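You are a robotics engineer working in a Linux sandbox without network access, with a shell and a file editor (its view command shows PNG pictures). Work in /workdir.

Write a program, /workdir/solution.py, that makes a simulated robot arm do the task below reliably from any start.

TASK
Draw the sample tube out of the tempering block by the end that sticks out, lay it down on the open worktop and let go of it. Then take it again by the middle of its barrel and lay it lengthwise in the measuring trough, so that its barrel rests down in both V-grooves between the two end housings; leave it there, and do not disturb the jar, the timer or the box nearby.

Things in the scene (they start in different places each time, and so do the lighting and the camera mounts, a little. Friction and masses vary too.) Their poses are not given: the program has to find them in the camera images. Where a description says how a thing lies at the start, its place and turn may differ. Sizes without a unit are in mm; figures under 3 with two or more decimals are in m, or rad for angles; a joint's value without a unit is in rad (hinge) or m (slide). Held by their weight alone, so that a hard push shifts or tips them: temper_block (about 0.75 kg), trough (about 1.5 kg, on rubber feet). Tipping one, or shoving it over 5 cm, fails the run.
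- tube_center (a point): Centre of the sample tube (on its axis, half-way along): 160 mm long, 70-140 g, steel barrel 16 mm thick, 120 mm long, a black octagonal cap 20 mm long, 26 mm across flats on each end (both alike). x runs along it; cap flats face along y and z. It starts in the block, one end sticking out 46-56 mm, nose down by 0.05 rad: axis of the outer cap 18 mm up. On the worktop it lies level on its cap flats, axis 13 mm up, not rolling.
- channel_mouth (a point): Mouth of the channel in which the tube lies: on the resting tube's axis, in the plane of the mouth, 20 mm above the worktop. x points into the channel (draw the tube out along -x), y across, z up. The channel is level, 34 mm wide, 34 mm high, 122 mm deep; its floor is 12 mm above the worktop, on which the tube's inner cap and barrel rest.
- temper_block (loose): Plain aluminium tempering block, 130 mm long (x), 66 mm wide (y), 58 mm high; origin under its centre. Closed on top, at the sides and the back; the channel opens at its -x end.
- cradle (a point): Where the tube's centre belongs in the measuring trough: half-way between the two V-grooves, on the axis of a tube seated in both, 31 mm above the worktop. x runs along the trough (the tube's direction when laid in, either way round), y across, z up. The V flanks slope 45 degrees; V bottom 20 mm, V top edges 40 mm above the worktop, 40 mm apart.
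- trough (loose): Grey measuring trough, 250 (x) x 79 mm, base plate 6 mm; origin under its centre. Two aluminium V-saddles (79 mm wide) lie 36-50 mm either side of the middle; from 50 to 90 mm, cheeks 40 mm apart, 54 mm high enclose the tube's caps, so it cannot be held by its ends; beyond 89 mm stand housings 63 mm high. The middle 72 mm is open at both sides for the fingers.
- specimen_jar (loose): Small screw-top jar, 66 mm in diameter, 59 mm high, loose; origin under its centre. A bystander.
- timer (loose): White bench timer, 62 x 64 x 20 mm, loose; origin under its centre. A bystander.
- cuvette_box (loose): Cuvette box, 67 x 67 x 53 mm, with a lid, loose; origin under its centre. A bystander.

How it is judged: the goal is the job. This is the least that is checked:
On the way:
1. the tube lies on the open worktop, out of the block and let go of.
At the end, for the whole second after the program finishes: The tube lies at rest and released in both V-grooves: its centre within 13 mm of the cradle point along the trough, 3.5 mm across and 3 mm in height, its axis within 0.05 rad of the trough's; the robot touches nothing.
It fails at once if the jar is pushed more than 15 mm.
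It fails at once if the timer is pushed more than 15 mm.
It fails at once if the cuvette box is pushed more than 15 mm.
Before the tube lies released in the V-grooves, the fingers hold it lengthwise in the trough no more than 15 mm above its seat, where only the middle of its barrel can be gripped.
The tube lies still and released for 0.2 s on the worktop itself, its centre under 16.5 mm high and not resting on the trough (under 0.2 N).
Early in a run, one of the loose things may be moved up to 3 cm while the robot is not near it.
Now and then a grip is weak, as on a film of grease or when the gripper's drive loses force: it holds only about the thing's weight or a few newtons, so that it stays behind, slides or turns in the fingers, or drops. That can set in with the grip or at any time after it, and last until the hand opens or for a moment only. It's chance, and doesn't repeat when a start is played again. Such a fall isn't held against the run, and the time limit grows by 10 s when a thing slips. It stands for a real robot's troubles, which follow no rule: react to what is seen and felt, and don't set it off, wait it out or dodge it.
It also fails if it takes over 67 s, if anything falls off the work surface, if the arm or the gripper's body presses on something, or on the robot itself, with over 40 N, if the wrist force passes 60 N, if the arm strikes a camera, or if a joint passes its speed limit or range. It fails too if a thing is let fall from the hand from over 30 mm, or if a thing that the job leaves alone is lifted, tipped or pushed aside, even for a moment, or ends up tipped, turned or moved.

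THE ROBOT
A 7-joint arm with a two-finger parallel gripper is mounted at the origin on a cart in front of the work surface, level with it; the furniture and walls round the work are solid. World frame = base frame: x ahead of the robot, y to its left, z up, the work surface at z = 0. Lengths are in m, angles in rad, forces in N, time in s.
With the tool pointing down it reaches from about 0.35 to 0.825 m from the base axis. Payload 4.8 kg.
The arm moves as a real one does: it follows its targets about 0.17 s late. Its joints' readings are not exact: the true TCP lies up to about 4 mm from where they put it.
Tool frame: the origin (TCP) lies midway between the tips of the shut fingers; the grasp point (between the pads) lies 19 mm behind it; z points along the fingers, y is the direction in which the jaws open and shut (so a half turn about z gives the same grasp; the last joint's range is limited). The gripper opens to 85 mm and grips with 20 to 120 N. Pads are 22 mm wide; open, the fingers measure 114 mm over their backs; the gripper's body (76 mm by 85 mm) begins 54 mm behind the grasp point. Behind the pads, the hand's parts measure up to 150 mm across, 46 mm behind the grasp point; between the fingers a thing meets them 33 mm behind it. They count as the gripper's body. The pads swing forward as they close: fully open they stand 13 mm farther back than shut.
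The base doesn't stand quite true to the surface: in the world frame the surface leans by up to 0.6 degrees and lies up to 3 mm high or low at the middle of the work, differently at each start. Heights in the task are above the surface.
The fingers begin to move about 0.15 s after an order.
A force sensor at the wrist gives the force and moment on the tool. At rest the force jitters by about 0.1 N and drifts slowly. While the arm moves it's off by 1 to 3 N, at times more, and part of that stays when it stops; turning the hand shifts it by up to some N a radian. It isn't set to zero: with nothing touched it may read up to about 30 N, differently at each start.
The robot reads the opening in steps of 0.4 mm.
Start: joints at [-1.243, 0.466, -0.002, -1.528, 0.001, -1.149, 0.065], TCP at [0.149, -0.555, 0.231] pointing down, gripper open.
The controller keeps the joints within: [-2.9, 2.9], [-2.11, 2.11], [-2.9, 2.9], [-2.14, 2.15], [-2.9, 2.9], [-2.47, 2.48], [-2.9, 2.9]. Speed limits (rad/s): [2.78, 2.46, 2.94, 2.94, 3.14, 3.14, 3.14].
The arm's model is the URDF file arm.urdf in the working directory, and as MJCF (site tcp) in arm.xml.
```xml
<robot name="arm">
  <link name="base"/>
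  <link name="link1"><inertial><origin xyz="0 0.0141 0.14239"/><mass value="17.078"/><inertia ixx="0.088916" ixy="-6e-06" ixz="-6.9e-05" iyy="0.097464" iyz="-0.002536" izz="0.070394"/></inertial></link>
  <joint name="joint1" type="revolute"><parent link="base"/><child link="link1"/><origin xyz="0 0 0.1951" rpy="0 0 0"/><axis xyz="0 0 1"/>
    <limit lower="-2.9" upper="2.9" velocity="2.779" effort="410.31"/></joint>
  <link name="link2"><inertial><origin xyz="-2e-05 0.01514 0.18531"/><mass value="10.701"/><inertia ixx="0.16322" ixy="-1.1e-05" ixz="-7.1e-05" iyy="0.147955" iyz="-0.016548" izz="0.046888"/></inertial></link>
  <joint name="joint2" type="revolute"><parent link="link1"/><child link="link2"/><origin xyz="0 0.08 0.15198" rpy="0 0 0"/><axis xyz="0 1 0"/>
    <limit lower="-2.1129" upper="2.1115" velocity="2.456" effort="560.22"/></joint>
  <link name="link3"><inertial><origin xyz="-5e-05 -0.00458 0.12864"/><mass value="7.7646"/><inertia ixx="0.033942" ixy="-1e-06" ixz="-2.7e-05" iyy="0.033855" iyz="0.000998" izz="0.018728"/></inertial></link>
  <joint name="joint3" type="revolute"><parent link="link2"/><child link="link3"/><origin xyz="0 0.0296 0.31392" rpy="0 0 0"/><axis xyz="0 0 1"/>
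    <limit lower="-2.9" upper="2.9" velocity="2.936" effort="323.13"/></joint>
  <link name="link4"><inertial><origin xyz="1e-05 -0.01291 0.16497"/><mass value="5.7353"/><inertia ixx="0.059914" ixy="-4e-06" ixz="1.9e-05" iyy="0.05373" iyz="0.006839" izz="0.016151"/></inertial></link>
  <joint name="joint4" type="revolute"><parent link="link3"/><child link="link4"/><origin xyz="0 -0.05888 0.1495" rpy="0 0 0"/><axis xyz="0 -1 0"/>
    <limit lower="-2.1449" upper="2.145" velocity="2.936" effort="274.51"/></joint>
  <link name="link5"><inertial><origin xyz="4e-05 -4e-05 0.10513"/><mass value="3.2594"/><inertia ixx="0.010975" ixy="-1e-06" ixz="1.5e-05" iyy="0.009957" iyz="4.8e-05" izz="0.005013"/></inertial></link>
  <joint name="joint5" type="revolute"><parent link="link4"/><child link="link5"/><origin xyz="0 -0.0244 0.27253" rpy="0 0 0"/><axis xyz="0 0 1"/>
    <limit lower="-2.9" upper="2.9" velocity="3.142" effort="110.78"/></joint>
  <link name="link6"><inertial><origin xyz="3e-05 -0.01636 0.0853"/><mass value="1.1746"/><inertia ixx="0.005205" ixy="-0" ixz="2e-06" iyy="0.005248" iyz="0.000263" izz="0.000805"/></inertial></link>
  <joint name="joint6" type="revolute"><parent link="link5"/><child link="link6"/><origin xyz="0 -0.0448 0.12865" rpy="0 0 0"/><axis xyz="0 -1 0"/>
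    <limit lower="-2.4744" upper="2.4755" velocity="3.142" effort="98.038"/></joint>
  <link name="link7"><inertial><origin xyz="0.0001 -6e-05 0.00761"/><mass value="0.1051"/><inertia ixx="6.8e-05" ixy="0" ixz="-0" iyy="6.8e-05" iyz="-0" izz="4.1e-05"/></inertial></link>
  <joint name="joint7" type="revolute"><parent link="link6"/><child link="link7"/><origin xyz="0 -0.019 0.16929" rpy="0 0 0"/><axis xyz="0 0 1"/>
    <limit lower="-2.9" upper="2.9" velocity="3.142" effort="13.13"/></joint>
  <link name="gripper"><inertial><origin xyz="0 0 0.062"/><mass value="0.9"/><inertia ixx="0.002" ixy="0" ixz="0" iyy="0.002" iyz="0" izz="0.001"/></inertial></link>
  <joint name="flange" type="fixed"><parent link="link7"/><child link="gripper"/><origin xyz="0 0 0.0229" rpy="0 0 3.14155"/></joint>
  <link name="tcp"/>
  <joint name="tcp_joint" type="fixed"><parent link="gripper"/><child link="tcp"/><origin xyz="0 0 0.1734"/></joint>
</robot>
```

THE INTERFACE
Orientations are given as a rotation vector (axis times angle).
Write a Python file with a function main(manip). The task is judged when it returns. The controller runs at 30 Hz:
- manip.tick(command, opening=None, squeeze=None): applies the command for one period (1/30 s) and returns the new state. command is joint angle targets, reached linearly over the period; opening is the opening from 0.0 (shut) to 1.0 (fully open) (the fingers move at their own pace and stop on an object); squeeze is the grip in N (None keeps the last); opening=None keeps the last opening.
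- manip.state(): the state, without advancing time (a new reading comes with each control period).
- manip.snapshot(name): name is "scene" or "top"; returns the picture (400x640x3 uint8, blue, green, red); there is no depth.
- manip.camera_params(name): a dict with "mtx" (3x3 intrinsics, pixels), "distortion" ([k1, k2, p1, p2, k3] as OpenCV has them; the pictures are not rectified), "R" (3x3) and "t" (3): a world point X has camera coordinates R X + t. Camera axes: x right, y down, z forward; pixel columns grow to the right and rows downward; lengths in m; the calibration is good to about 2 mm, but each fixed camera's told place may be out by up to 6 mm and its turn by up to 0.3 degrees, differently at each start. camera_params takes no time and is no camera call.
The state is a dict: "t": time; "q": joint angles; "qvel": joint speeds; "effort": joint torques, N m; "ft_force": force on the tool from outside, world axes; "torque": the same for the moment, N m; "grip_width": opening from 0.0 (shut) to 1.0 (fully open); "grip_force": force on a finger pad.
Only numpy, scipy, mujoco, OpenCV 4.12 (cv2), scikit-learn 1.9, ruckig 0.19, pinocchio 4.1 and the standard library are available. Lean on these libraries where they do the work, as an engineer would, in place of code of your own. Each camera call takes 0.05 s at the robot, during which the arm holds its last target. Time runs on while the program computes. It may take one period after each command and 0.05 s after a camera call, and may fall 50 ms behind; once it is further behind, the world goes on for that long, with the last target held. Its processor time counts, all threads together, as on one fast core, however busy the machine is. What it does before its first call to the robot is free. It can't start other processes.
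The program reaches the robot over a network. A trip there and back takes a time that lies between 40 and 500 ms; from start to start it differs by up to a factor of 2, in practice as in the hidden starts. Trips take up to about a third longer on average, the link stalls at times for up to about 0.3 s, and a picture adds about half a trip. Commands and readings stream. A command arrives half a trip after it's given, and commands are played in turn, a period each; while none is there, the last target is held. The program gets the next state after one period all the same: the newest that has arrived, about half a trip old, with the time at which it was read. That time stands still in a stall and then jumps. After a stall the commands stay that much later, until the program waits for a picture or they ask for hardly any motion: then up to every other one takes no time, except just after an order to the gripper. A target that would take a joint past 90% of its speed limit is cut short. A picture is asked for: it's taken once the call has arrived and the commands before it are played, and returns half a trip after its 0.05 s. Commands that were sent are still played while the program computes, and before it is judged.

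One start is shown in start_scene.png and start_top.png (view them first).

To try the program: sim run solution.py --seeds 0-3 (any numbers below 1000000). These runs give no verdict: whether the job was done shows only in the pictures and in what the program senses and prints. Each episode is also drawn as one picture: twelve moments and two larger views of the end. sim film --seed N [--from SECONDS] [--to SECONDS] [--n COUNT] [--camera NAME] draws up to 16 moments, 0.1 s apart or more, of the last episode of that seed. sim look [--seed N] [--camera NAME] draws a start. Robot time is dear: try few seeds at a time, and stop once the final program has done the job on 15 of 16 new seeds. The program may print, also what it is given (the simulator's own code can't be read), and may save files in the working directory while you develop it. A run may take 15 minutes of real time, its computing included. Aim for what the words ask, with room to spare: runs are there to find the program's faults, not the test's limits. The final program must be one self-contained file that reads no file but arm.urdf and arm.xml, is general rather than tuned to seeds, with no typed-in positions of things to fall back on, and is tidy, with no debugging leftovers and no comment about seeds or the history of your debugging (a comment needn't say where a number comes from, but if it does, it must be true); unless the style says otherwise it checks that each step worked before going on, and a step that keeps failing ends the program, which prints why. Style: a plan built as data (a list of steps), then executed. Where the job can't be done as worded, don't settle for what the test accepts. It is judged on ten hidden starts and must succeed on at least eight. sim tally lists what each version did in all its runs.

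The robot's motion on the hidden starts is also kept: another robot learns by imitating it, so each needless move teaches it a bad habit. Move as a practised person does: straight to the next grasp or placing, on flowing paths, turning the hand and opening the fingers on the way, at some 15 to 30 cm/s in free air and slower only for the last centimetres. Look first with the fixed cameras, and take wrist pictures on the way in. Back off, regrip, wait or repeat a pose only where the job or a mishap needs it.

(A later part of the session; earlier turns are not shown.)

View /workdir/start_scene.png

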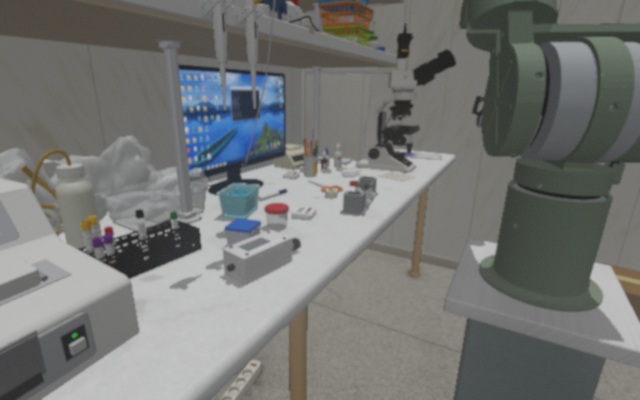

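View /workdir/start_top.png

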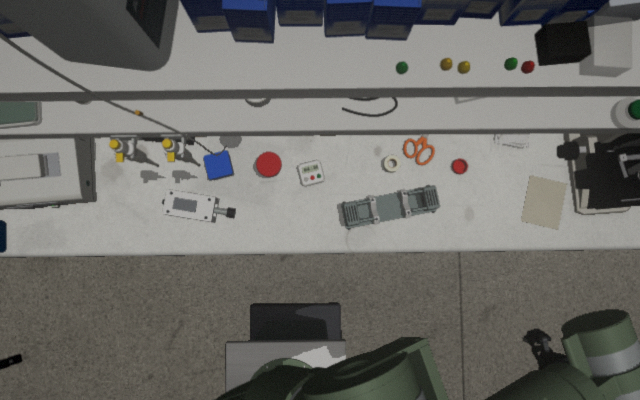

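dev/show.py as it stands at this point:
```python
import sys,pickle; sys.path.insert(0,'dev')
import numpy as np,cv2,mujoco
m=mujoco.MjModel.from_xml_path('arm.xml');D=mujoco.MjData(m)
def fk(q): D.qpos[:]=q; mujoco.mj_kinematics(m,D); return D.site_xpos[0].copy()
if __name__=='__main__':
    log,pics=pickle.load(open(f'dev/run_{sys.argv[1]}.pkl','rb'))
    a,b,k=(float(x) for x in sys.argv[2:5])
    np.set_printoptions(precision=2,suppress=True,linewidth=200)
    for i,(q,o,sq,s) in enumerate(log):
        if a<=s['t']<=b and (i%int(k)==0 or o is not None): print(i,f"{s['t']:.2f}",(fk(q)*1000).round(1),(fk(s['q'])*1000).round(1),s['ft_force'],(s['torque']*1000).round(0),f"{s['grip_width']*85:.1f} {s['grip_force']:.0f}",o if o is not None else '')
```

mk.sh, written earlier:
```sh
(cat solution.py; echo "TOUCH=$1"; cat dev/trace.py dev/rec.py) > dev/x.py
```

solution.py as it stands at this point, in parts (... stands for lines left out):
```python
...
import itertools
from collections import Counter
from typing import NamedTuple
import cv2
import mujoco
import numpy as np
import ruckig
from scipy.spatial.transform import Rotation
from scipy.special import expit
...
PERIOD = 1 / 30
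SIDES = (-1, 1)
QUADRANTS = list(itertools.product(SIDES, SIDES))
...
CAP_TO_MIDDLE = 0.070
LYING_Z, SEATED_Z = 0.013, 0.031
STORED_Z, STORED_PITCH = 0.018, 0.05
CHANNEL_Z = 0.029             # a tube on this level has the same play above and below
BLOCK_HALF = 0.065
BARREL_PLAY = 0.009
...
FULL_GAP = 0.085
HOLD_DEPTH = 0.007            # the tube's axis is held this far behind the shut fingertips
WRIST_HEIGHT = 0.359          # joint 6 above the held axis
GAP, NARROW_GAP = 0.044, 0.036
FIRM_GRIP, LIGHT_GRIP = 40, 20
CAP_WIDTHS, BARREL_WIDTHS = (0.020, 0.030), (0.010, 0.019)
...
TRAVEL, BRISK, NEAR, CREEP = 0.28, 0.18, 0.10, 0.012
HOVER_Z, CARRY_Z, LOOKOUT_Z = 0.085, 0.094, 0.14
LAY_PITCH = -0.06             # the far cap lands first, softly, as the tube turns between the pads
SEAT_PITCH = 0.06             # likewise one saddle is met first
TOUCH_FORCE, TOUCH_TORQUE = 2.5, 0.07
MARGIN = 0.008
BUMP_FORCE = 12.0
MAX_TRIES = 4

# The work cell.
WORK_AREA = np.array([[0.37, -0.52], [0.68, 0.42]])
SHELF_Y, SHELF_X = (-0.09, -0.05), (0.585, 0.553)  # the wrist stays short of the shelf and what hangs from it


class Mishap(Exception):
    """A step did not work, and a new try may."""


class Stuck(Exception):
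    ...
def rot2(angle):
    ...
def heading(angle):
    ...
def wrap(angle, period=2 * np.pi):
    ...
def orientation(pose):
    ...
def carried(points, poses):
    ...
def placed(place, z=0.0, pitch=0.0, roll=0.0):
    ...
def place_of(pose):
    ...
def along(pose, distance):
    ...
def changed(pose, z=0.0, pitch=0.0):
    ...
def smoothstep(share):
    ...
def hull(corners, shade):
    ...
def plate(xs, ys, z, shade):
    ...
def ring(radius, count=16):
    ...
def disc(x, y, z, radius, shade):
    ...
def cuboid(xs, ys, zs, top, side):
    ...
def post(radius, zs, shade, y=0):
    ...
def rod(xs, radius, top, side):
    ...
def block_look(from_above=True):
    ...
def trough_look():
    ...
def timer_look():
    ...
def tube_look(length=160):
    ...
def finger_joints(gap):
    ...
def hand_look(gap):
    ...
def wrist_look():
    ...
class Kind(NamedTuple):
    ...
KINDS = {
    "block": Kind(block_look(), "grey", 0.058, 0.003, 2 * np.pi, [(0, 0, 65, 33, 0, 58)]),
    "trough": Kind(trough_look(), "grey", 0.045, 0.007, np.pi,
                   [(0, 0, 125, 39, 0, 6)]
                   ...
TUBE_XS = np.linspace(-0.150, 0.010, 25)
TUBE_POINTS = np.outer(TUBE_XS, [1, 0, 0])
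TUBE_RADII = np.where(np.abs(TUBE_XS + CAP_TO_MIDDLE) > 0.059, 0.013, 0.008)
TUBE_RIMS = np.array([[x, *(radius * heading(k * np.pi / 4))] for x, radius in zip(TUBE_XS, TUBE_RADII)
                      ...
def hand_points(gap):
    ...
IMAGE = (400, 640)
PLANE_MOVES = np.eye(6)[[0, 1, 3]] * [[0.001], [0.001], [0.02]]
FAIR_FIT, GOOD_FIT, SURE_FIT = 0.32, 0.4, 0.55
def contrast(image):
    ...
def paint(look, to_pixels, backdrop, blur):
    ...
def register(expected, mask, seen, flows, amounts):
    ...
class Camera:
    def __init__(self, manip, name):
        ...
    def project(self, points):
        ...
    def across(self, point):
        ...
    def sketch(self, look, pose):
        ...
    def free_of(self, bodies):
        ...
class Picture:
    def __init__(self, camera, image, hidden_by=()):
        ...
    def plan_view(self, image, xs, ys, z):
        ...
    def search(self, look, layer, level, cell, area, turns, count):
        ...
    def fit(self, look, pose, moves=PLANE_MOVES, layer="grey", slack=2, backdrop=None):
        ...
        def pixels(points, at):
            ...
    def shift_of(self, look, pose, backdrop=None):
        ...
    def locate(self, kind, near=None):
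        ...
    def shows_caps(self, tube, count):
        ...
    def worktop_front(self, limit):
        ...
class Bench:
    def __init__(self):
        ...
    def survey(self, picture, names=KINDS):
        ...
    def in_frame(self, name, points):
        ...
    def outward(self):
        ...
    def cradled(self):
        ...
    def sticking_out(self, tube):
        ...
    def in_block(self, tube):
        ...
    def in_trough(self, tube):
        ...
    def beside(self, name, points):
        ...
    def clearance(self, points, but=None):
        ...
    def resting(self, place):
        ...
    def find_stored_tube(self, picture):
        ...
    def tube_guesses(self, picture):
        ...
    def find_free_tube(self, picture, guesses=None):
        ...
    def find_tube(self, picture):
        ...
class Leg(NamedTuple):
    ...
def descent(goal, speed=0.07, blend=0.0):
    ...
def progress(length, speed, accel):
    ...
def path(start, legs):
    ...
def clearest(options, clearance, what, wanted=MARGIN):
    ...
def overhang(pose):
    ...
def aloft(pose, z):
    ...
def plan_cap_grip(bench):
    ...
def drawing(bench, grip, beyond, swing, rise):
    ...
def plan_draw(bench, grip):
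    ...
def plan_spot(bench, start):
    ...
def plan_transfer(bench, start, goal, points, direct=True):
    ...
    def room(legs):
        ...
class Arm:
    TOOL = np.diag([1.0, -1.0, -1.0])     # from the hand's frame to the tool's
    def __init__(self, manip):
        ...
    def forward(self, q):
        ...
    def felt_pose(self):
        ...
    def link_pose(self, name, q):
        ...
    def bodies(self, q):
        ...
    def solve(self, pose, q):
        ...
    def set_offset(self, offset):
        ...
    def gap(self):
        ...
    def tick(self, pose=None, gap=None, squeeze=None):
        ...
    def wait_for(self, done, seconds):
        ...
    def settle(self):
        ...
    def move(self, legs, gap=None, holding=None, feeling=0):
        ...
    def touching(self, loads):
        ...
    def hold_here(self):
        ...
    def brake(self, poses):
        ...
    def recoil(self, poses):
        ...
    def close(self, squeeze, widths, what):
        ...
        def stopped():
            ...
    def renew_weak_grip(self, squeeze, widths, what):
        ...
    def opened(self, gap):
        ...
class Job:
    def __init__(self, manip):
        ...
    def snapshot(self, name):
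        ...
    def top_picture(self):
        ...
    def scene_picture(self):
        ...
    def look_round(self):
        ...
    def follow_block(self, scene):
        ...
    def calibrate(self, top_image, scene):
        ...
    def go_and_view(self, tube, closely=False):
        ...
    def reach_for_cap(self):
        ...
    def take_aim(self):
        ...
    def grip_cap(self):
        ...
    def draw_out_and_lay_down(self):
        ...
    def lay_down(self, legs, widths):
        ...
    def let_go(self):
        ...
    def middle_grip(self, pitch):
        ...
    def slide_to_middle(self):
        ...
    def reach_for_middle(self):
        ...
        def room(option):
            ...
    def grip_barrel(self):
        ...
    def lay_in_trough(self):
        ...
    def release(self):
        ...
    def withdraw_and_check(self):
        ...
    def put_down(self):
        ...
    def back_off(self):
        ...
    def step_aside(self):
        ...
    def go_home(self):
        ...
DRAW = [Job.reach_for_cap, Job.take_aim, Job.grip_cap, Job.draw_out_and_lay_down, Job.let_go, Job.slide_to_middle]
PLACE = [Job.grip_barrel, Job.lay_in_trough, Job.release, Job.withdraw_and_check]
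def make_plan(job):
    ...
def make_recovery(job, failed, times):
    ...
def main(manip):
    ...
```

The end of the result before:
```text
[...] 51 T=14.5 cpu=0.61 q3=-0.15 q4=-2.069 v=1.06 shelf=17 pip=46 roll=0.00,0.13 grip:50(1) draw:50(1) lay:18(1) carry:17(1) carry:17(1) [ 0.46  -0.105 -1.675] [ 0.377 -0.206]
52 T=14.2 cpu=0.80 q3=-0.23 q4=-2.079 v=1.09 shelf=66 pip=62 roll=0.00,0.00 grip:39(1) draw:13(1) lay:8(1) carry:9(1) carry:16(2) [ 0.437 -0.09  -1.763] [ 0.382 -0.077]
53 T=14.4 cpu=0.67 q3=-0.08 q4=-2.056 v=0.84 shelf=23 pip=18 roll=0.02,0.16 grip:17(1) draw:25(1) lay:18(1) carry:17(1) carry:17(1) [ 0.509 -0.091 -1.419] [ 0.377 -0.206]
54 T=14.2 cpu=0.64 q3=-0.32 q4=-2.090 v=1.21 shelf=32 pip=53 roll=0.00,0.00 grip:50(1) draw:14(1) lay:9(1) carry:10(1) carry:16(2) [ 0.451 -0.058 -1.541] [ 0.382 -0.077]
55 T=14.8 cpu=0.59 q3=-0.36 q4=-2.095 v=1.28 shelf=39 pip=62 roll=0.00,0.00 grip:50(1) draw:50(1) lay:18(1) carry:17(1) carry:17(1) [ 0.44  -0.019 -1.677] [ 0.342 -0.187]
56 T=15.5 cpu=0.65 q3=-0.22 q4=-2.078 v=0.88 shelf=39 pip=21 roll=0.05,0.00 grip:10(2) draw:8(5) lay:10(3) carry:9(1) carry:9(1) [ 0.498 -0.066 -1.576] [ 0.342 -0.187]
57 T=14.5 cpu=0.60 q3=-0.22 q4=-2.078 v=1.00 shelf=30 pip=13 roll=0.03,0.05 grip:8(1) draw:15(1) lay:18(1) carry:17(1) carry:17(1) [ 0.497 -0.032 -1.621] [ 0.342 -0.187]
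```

```bash
cd /workdir && export OMP_NUM_THREADS=1 OPENBLAS_NUM_THREADS=1; sed -i 's/(0.585, 0.553)/(0.580, 0.543)/' solution.py; python dev/t10.py > /tmp/o.txt; grep STUCK /tmp/o.txt; sort -t= -k8 -n /tmp/o.txt | head -12 | cut -c1-190; echo;  sort -t= -k7 -n /tmp/o.txt | head -4 | cut -c1-190; grep -E "^7 " /tmp/o.txt; grep -E "(lay|draw|grip|carry):[0-6]\(" /tmp/o.txt
```

```text
1 T=15.4 cpu=0.72 q3=-0.25 q4=-2.082 v=1.13 shelf=34 pip=18 roll=0.02,0.06 grip:43(1) draw:24(1) lay:18(1) carry:17(1) carry:17(1) [ 0.5    0.001 -1.405] [ 0.322 -0.22 ]
57 T=14.7 cpu=0.67 q3=-0.22 q4=-2.078 v=1.03 shelf=33 pip=23 roll=0.06,0.06 grip:10(1) draw:16(1) lay:18(1) carry:17(1) carry:17(1) [ 0.487 -0.032 -1.621] [ 0.342 -0.187]
14 T=16.3 cpu=0.77 q3=-0.20 q4=-2.076 v=1.03 shelf=27 pip=24 roll=0.11,0.17 grip:31(1) draw:11(13) lay:14(1) carry:13(1) carry:14(1) [ 0.495 -0.017 -1.52 ] [ 0.377 -0.206]
35 T=15.1 cpu=0.68 q3=-0.22 q4=-2.078 v=0.77 shelf=37 pip=24 roll=0.06,0.04 grip:25(1) draw:10(4) lay:15(1) carry:10(1) carry:14(1) [ 0.498 -0.13  -1.512] [ 0.322 -0.22 ]
48 T=16.3 cpu=0.76 q3=-0.22 q4=-2.078 v=1.08 shelf=35 pip=24 roll=0.04,0.07 grip:22(1) draw:14(13) lay:11(9) carry:14(1) carry:14(1) [ 0.472 -0.018 -1.591] [ 0.355 -0.243]
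9 T=16.0 cpu=1.02 q3=-0.22 q4=-2.078 v=1.06 shelf=40 pip=24 roll=0.03,0.00 grip:8(1) draw:8(28) lay:11(3) carry:11(1) carry:10(1) [ 0.476 -0.026 -1.626] [ 0.322 -0.22 ]
20 T=14.2 cpu=0.76 q3=-0.22 q4=-2.078 v=0.78 shelf=39 pip=25 roll=0.02,0.02 grip:19(1) draw:28(1) lay:18(1) carry:17(1) carry:17(1) [ 0.498 -0.131 -1.562] [ 0.322 -0.22 ]
44 T=14.3 cpu=0.58 q3=-0.22 q4=-2.078 v=0.86 shelf=29 pip=27 roll=0.00,0.11 grip:50(1) draw:50(1) lay:18(1) carry:17(1) carry:17(1) [ 0.507 -0.107 -1.377] [ 0.342 -0.187]
53 T=14.6 cpu=0.64 q3=-0.10 q4=-2.060 v=0.87 shelf=25 pip=27 roll=0.05,0.17 grip:19(1) draw:27(1) lay:22(1) carry:17(1) carry:22(2) [ 0.512 -0.111 -1.419] [ 0.377 -0.206]
43 T=14.1 cpu=0.81 q3=-0.22 q4=-2.078 v=0.87 shelf=34 pip=30 roll=0.00,0.03 grip:38(1) draw:45(1) lay:18(1) carry:17(1) carry:17(1) [ 0.502 -0.163 -1.436] [ 0.322 -0.22 ]
47 T=14.7 cpu=0.59 q3=-0.20 q4=-2.076 v=1.18 shelf=18 pip=30 roll=0.00,0.15 grip:38(1) draw:43(1) lay:18(1) carry:17(1) carry:17(1) [ 0.465 -0.05  -1.726] [ 0.334 -0.344]
8 T=14.5 cpu=0.66 q3=-0.22 q4=-2.078 v=1.07 shelf=36 pip=30 roll=0.00,0.04 grip:36(1) draw:21(1) lay:9(1) carry:17(1) carry:17(1) [ 0.5   -0.045 -1.454] [ 0.342 -0.187]

18 T=14.9 cpu=0.65 q3=-0.31 q4=-2.089 v=1.21 shelf=18 pip=52 roll=0.00,0.16 grip:50(1) draw:50(1) lay:18(1) carry:17(1) carry:17(1) [ 0.443 -0.038 -1.722] [ 0.377 -0.206]
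47 T=14.7 cpu=0.59 q3=-0.20 q4=-2.076 v=1.18 shelf=18 pip=30 roll=0.00,0.15 grip:38(1) draw:43(1) lay:18(1) carry:17(1) carry:17(1) [ 0.465 -0.05  -1.726] [ 0.334 -0.344]
51 T=14.5 cpu=0.62 q3=-0.15 q4=-2.069 v=1.09 shelf=20 pip=46 roll=0.00,0.14 grip:50(1) draw:50(1) lay:18(1) carry:17(1) carry:17(1) [ 0.46  -0.105 -1.675] [ 0.377 -0.206]
23 T=14.7 cpu=0.63 q3=-0.28 q4=-2.085 v=1.17 shelf=24 pip=42 roll=0.00,0.17 grip:43(1) draw:49(1) lay:18(1) carry:17(1) carry:17(1) [ 0.454 -0.032 -1.718] [ 0.377 -0.206]
7 T=17.0 cpu=1.07 q3=-0.27 q4=-2.084 v=1.15 shelf=29 pip=38 roll=0.00,0.12 grip:50(1) draw:5(63) lay:8(40) carry:3(2) carry:8(1) [ 0.449 -0.178 -2.008] [ 0.355 -0.243]
7 T=17.0 cpu=1.07 q3=-0.27 q4=-2.084 v=1.15 shelf=29 pip=38 roll=0.00,0.12 grip:50(1) draw:5(63) lay:8(40) carry:3(2) carry:8(1) [ 0.449 -0.178 -2.008] [ 0.355 -0.243]
```

```bash
cd /workdir && sh dev/mk.sh 0 "{BARREL_WIDTHS:-0.085}" && sim run dev/x.py --seeds 7
```

```text
seed 7: stopped at 18.17 s: the force at the wrist passed 60 N (18.17 s, 0.52 s of it while the program computed)
  peaks (forces smoothed over 0.04 s; joint_speed as a share of its limit): {'wrist_N': 68.1, 'joint_speed': 0.41}
  printed:
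       shift 0.76 [ 3.8 -1.3]
       fit calibrate 0.62 [-0.2  1.4  0.   0. ]
       shift 0.80 [ 1.1 -2.6]
       offset [-0.2 -1.8  0.8]
       moved trough [-14.   -7.5   1.1]
       touch t=12.3 cmd 17.9
       fit grip_barrel 0.90 [ 4.5 -0.9  0.   0. ]
       offset [-4.3  0.1  0.8]
       INJECT 16.0333
    lay_in_trough: the tube slipped out of the fingers
    back_off: the hand bumped into something
    saved 15
seed 7 drawn, picture: /workdir/pics/film_17_7.png
1 run
```

```bash
cd /workdir && python dev/show.py 15 15.9 18.3 1; sim film --seed 7 --from 15.9 --to 18.2 --n 12 --camera scene
```

View /workdir/pics/film_17_7.png

```text
434 15.90 [ 479.8 -358.    83.8] [ 483.5 -332.3   95.6] [ 2.55 -9.12  0.51] [-194.   10.  -53.] 14.9 21 
435 15.93 [ 479.8 -358.1   82.4] [ 483.4 -338.    95.3] [ 1.07 -9.46  0.09] [-213.   14.  -47.] 14.9 21 
436 15.97 [ 479.8 -358.1   80.8] [ 483.4 -343.    95. ] [  0.79 -10.99   0.89] [-210.    9.  -60.] 14.9 21 
437 16.00 [ 479.8 -358.1   78.9] [ 483.4 -347.2   94.7] [ 0.46 -8.51  1.35] [-205.   15.  -58.] 14.9 21 
438 16.03 [ 479.8 -358.1   76.9] [ 483.4 -350.6   94.3] [ 1.43 -9.53  1.7 ] [-207.   19.  -56.] 14.9 21 
439 16.07 [ 479.8 -358.1   74.7] [ 483.5 -353.3   93.8] [  1.75 -10.15   0.76] [-210.    7.  -57.] 14.9 21 0.26882490701198514
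440 16.10 [ 479.8 -358.1   72.4] [ 483.5 -355.2   93.2] [ 2.13 -9.87  0.87] [-206.    0.  -59.] 14.9 21 
441 16.13 [ 479.8 -358.1   70.1] [ 483.1 -356.3   92.2] [ 3.01 -9.57  0.61] [-203.   -5.  -54.] 14.9 21 
442 16.17 [ 479.8 -358.1   67.7] [ 482.5 -356.7   90.9] [ 1.63 -9.13  1.6 ] [-193.   -7.  -54.] 14.9 21 
443 16.20 [ 479.8 -358.1   65.4] [ 481.6 -356.6   89.1] [ 2.7  -9.34 -0.23] [-163.   31.  -50.] 14.9 21 
444 16.23 [ 479.8 -358.1   63.1] [ 481.2 -356.6   87.3] [ 2.   -9.52 -0.54] [-140.   56.  -49.] 14.9 21 
445 16.27 [ 479.8 -358.1   60.7] [ 481.7 -357.    85.4] [ 2.63 -8.45 -0.33] [-147.   21.  -49.] 14.9 21 0.0
446 16.30 [ 479.8 -358.1   58.4] [ 482.3 -357.5   83.2] [ 2.69 -9.23  0.67] [-164.    1.  -49.] 14.9 21 
447 16.33 [ 479.8 -358.1   56.1] [ 482.8 -358.    80.9] [ 1.98 -9.8   0.4 ] [-167.   -9.  -53.] 17.4 0 
448 16.37 [ 479.8 -358.1   53.7] [ 483.1 -358.4   78.3] [ 1.89 -9.34  0.13] [-175.    3.  -53.] 21.5 0 
449 16.40 [ 479.8 -358.1   51.4] [ 483.5 -358.7   75.7] [ 2.48 -9.7   1.32] [-166.   -5.  -51.] 22.6 0 
450 16.43 [ 479.8 -358.1   49.2] [ 483.8 -359.1   73. ] [ 2.62 -9.56  1.31] [-166.   -5.  -49.] 23.0 0 
451 16.47 [ 479.8 -358.1   47. ] [ 484.  -359.5   70.2] [  2.96 -10.17   2.37] [-184.  -24.  -46.] 23.0 0 
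452 16.50 [ 479.8 -358.1   45. ] [ 484.  -359.8   67.4] [ 3.56 -9.15  1.84] [-181.  -25.  -50.] 23.0 0 
453 16.53 [ 479.8 -358.1   43.2] [ 483.6 -359.8   64.5] [ 3.74 -8.95  1.35] [-183.  -23.  -55.] 20.4 0 
454 16.57 [ 479.8 -358.1   41.7] [ 483.  -359.6   61.5] [ 3.25 -8.92  1.51] [-178.  -21.  -59.] 15.6 0 
455 16.60 [ 479.8 -358.1   40.4] [ 482.2 -359.2   58.5] [ 2.88 -9.66  1.04] [-178.   -1.  -59.] 10.8 0 
456 16.63 [ 479.8 -358.1   39.2] [ 481.4 -358.9   55.6] [ 3.39 -8.33  1.28] [-169.   -5.  -49.] 5.9 0 
457 16.67 [ 479.8 -358.1   38.4] [ 480.7 -358.6   53. ] [ 3.11 -8.46  1.65] [-164.    6.  -48.] 1.1 0 
458 16.70 [ 479.8 -358.1   37.9] [ 480.2 -358.4   50.5] [ 3.22 -8.73  0.98] [-165.    8.  -53.] 0.0 0 
459 16.73 [ 479.8 -358.1   37.5] [ 479.9 -358.2   48.2] [ 3.28 -9.11  0.72] [-175.    6.  -55.] 0.0 0 
460 16.77 [ 479.8 -358.1   37.3] [ 479.8 -358.    46.1] [ 2.84 -9.27  0.1 ] [-174.   -5.  -55.] 0.0 0 
461 16.80 [ 479.8 -358.1   37.1] [ 479.8 -357.9   44.3] [ 3.43 -9.24  1.17] [-164.   -7.  -54.] 0.0 0 
462 16.83 [ 479.8 -358.1   37. ] [ 479.9 -357.8   42.6] [ 2.59 -8.79  1.03] [-169.   -9.  -52.] 0.0 0 
463 16.87 [ 479.8 -358.1   37. ] [ 479.9 -357.7   41.2] [ 2.77 -9.72  0.45] [-165.  -10.  -50.] 0.0 0 
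464 16.90 [ 479.8 -358.1   37. ] [ 479.9 -357.7   40. ] [ 2.37 -9.6   1.06] [-165.   -8.  -55.] 0.0 0 
465 16.93 [ 479.8 -358.1   37.2] [ 479.9 -357.6   39. ] [ 2.48 -9.02  0.89] [-169.   -4.  -57.] 0.0 0 
466 16.97 [ 479.8 -358.1   37.8] [ 479.8 -357.6   38.2] [ 2.51 -8.96  0.67] [-170.   -9.  -58.] 0.0 0 
467 17.00 [ 479.8 -358.1   38.9] [ 479.8 -357.7   37.7] [ 2.18 -9.15  4.01] [-132.    7.  -53.] -0.0 2 
468 17.03 [ 479.8 -358.1   40.7] [ 479.9 -357.7   37.4] [ 1.11 -7.85 10.1 ] [ 32. 153. -41.] -0.0 5 
469 17.07 [ 479.8 -358.1   43.3] [ 480.  -357.7   37.4] [ 0.26 -7.05 12.14] [184. 269. -36.] 0.0 6 
470 17.10 [ 479.8 -358.1   41.8] [ 480.  -357.8   37.4] [ 0.08 -6.82 12.08] [236. 330. -35.] 0.0 6 
471 17.13 [ 479.8 -358.1   40.2] [ 480.  -357.8   37.4] [-0.   -6.78 12.17] [239. 334. -30.] 0.0 6 
472 17.17 [ 479.8 -358.1   38.6] [ 480.  -357.8   37.4] [ 0.02 -6.88 12.21] [248. 323. -29.] 0.0 6 
473 17.20 [ 479.8 -358.1   37. ] [ 480.  -357.8   37.4] [ 0.05 -6.79 12.14] [231. 326. -35.] 0.0 6 
474 17.23 [ 479.8 -358.1   37. ] [ 480.  -357.8   37.4] [-0.06 -6.9  12.02] [236. 332. -35.] 0.0 6 
475 17.27 [ 479.8 -358.1   37.2] [ 480.  -357.8   37.4] [ 0.12 -6.89 10.86] [249. 347. -32.] 0.0 5 
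476 17.30 [ 479.8 -358.1   37.8] [ 480.  -357.8   37.4] [ 0.15 -6.84 10.76] [241. 344. -35.] 0.0 5 
477 17.33 [ 479.8 -358.1   38.9] [ 480.  -357.8   37.4] [-0.03 -6.84 10.51] [248. 355. -31.] 0.0 5 
478 17.37 [ 479.8 -358.1   40.8] [ 480.  -357.8   37.4] [ 0.03 -6.84 10.78] [242. 346. -34.] 0.0 5 
479 17.40 [ 479.8 -358.1   43.4] [ 480.  -357.8   37.4] [-0.07 -6.91 10.65] [243. 343. -28.] 0.0 5 
480 17.43 [ 479.8 -358.    46.8] [ 480.  -357.8   37.4] [-0.01 -6.91 10.66] [241. 346. -35.] 0.0 5 
481 17.47 [ 479.8 -358.    50.8] [ 480.  -357.8   37.4] [ 0.08 -6.86 10.62] [234. 351. -30.] 0.0 5 
482 17.50 [ 479.8 -358.    55.2] [ 480.  -357.8   37.4] [ 0.02 -6.82 10.69] [236. 346. -31.] 0.0 5 
483 17.53 [ 479.8 -358.    60. ] [ 480.  -357.8   37.4] [ 0.01 -6.81 10.64] [243. 345. -33.] 0.0 5 
484 17.57 [ 479.6 -357.9   64.9] [ 480.  -357.8   37.5] [ 0.03 -6.97  9.  ] [209. 349. -36.] 0.0 4 
485 17.60 [ 479.2 -357.5   69.7] [ 480.1 -357.8   37.8] [ 2.24 -9.51  2.76] [-136.   80.  -52.] 0.0 1 
486 17.63 [ 478.4 -356.8   74.5] [ 479.4 -357.4   38.5] [ 3.41 -9.97  0.14] [-194.  -40.  -55.] 0.0 0 
487 17.67 [ 478.8 -357.1   65.2] [ 478.  -356.5   39.9] [ 3.1  -9.25  0.63] [-175.  -14.  -52.] 0.0 0 
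488 17.70 [ 479.1 -357.4   55.9] [ 476.6 -355.6   42.1] [ 2.63 -9.2   0.02] [-164.    3.  -54.] 0.0 0 
489 17.73 [ 479.5 -357.7   46.6] [ 475.3 -354.8   45.2] [ 3.18 -9.21  0.04] [-170.    1.  -47.] 0.0 0 
490 17.77 [ 479.8 -358.1   37.2] [ 474.5 -354.3   49.2] [ 3.15 -8.33  0.25] [-161.    6.  -49.] 0.0 0 
491 17.80 [ 479.8 -358.1   37.2] [ 474.2 -354.1   54. ] [ 2.65 -8.28  0.63] [-141.   53.  -51.] 0.0 0 
492 17.83 [ 479.8 -358.1   37.2] [ 475.2 -354.8   58.7] [ 2.47 -9.29  0.23] [-136.   49.  -52.] 0.0 0 
493 17.87 [ 479.8 -358.1   37.2] [ 476.7 -355.8   62.5] [ 2.76 -9.59  1.37] [-195.  -45.  -51.] 0.0 0 
494 17.90 [ 479.8 -358.1   37.2] [ 478.2 -356.7   64.3] [ 2.09 -8.49  2.65] [-132.   48.  -56.] 0.0 0 
495 17.93 [ 479.8 -358.1   37.2] [ 480.6 -358.3   63.9] [ 3.47 -8.9   2.58] [-161.   -2.  -57.] 0.0 0 
496 17.97 [ 479.8 -358.1   37.2] [ 482.8 -359.7   61.8] [ 5.22 -9.94  2.79] [-208.  -77.  -57.] 0.0 0 
497 18.00 [ 479.8 -358.1   37.2] [ 483.5 -360.1   58. ] [ 4.6  -9.79  3.41] [-204.  -62.  -54.] 0.0 0 
498 18.03 [ 479.8 -358.1   37.2] [ 483.  -359.7   53.1] [  4.24 -10.08   2.2 ] [-183.  -24.  -55.] 0.0 0 
499 18.07 [ 479.8 -358.1   37.2] [ 481.9 -359.    47.9] [ 3.6  -9.42  1.46] [-179.  -14.  -56.] 0.0 0 
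500 18.10 [ 479.8 -358.1   37.2] [ 480.5 -358.1   42.8] [ 3.03 -8.35 -0.52] [-169.   -2.  -53.] 0.0 0 
501 18.13 [ 479.8 -358.1   37.2] [ 479.2 -357.2   38.4] [ 1.62 -9.04 -0.91] [-165.    9.  -61.] 0.0 0 
picture: /workdir/pics/part_3_7.png
```

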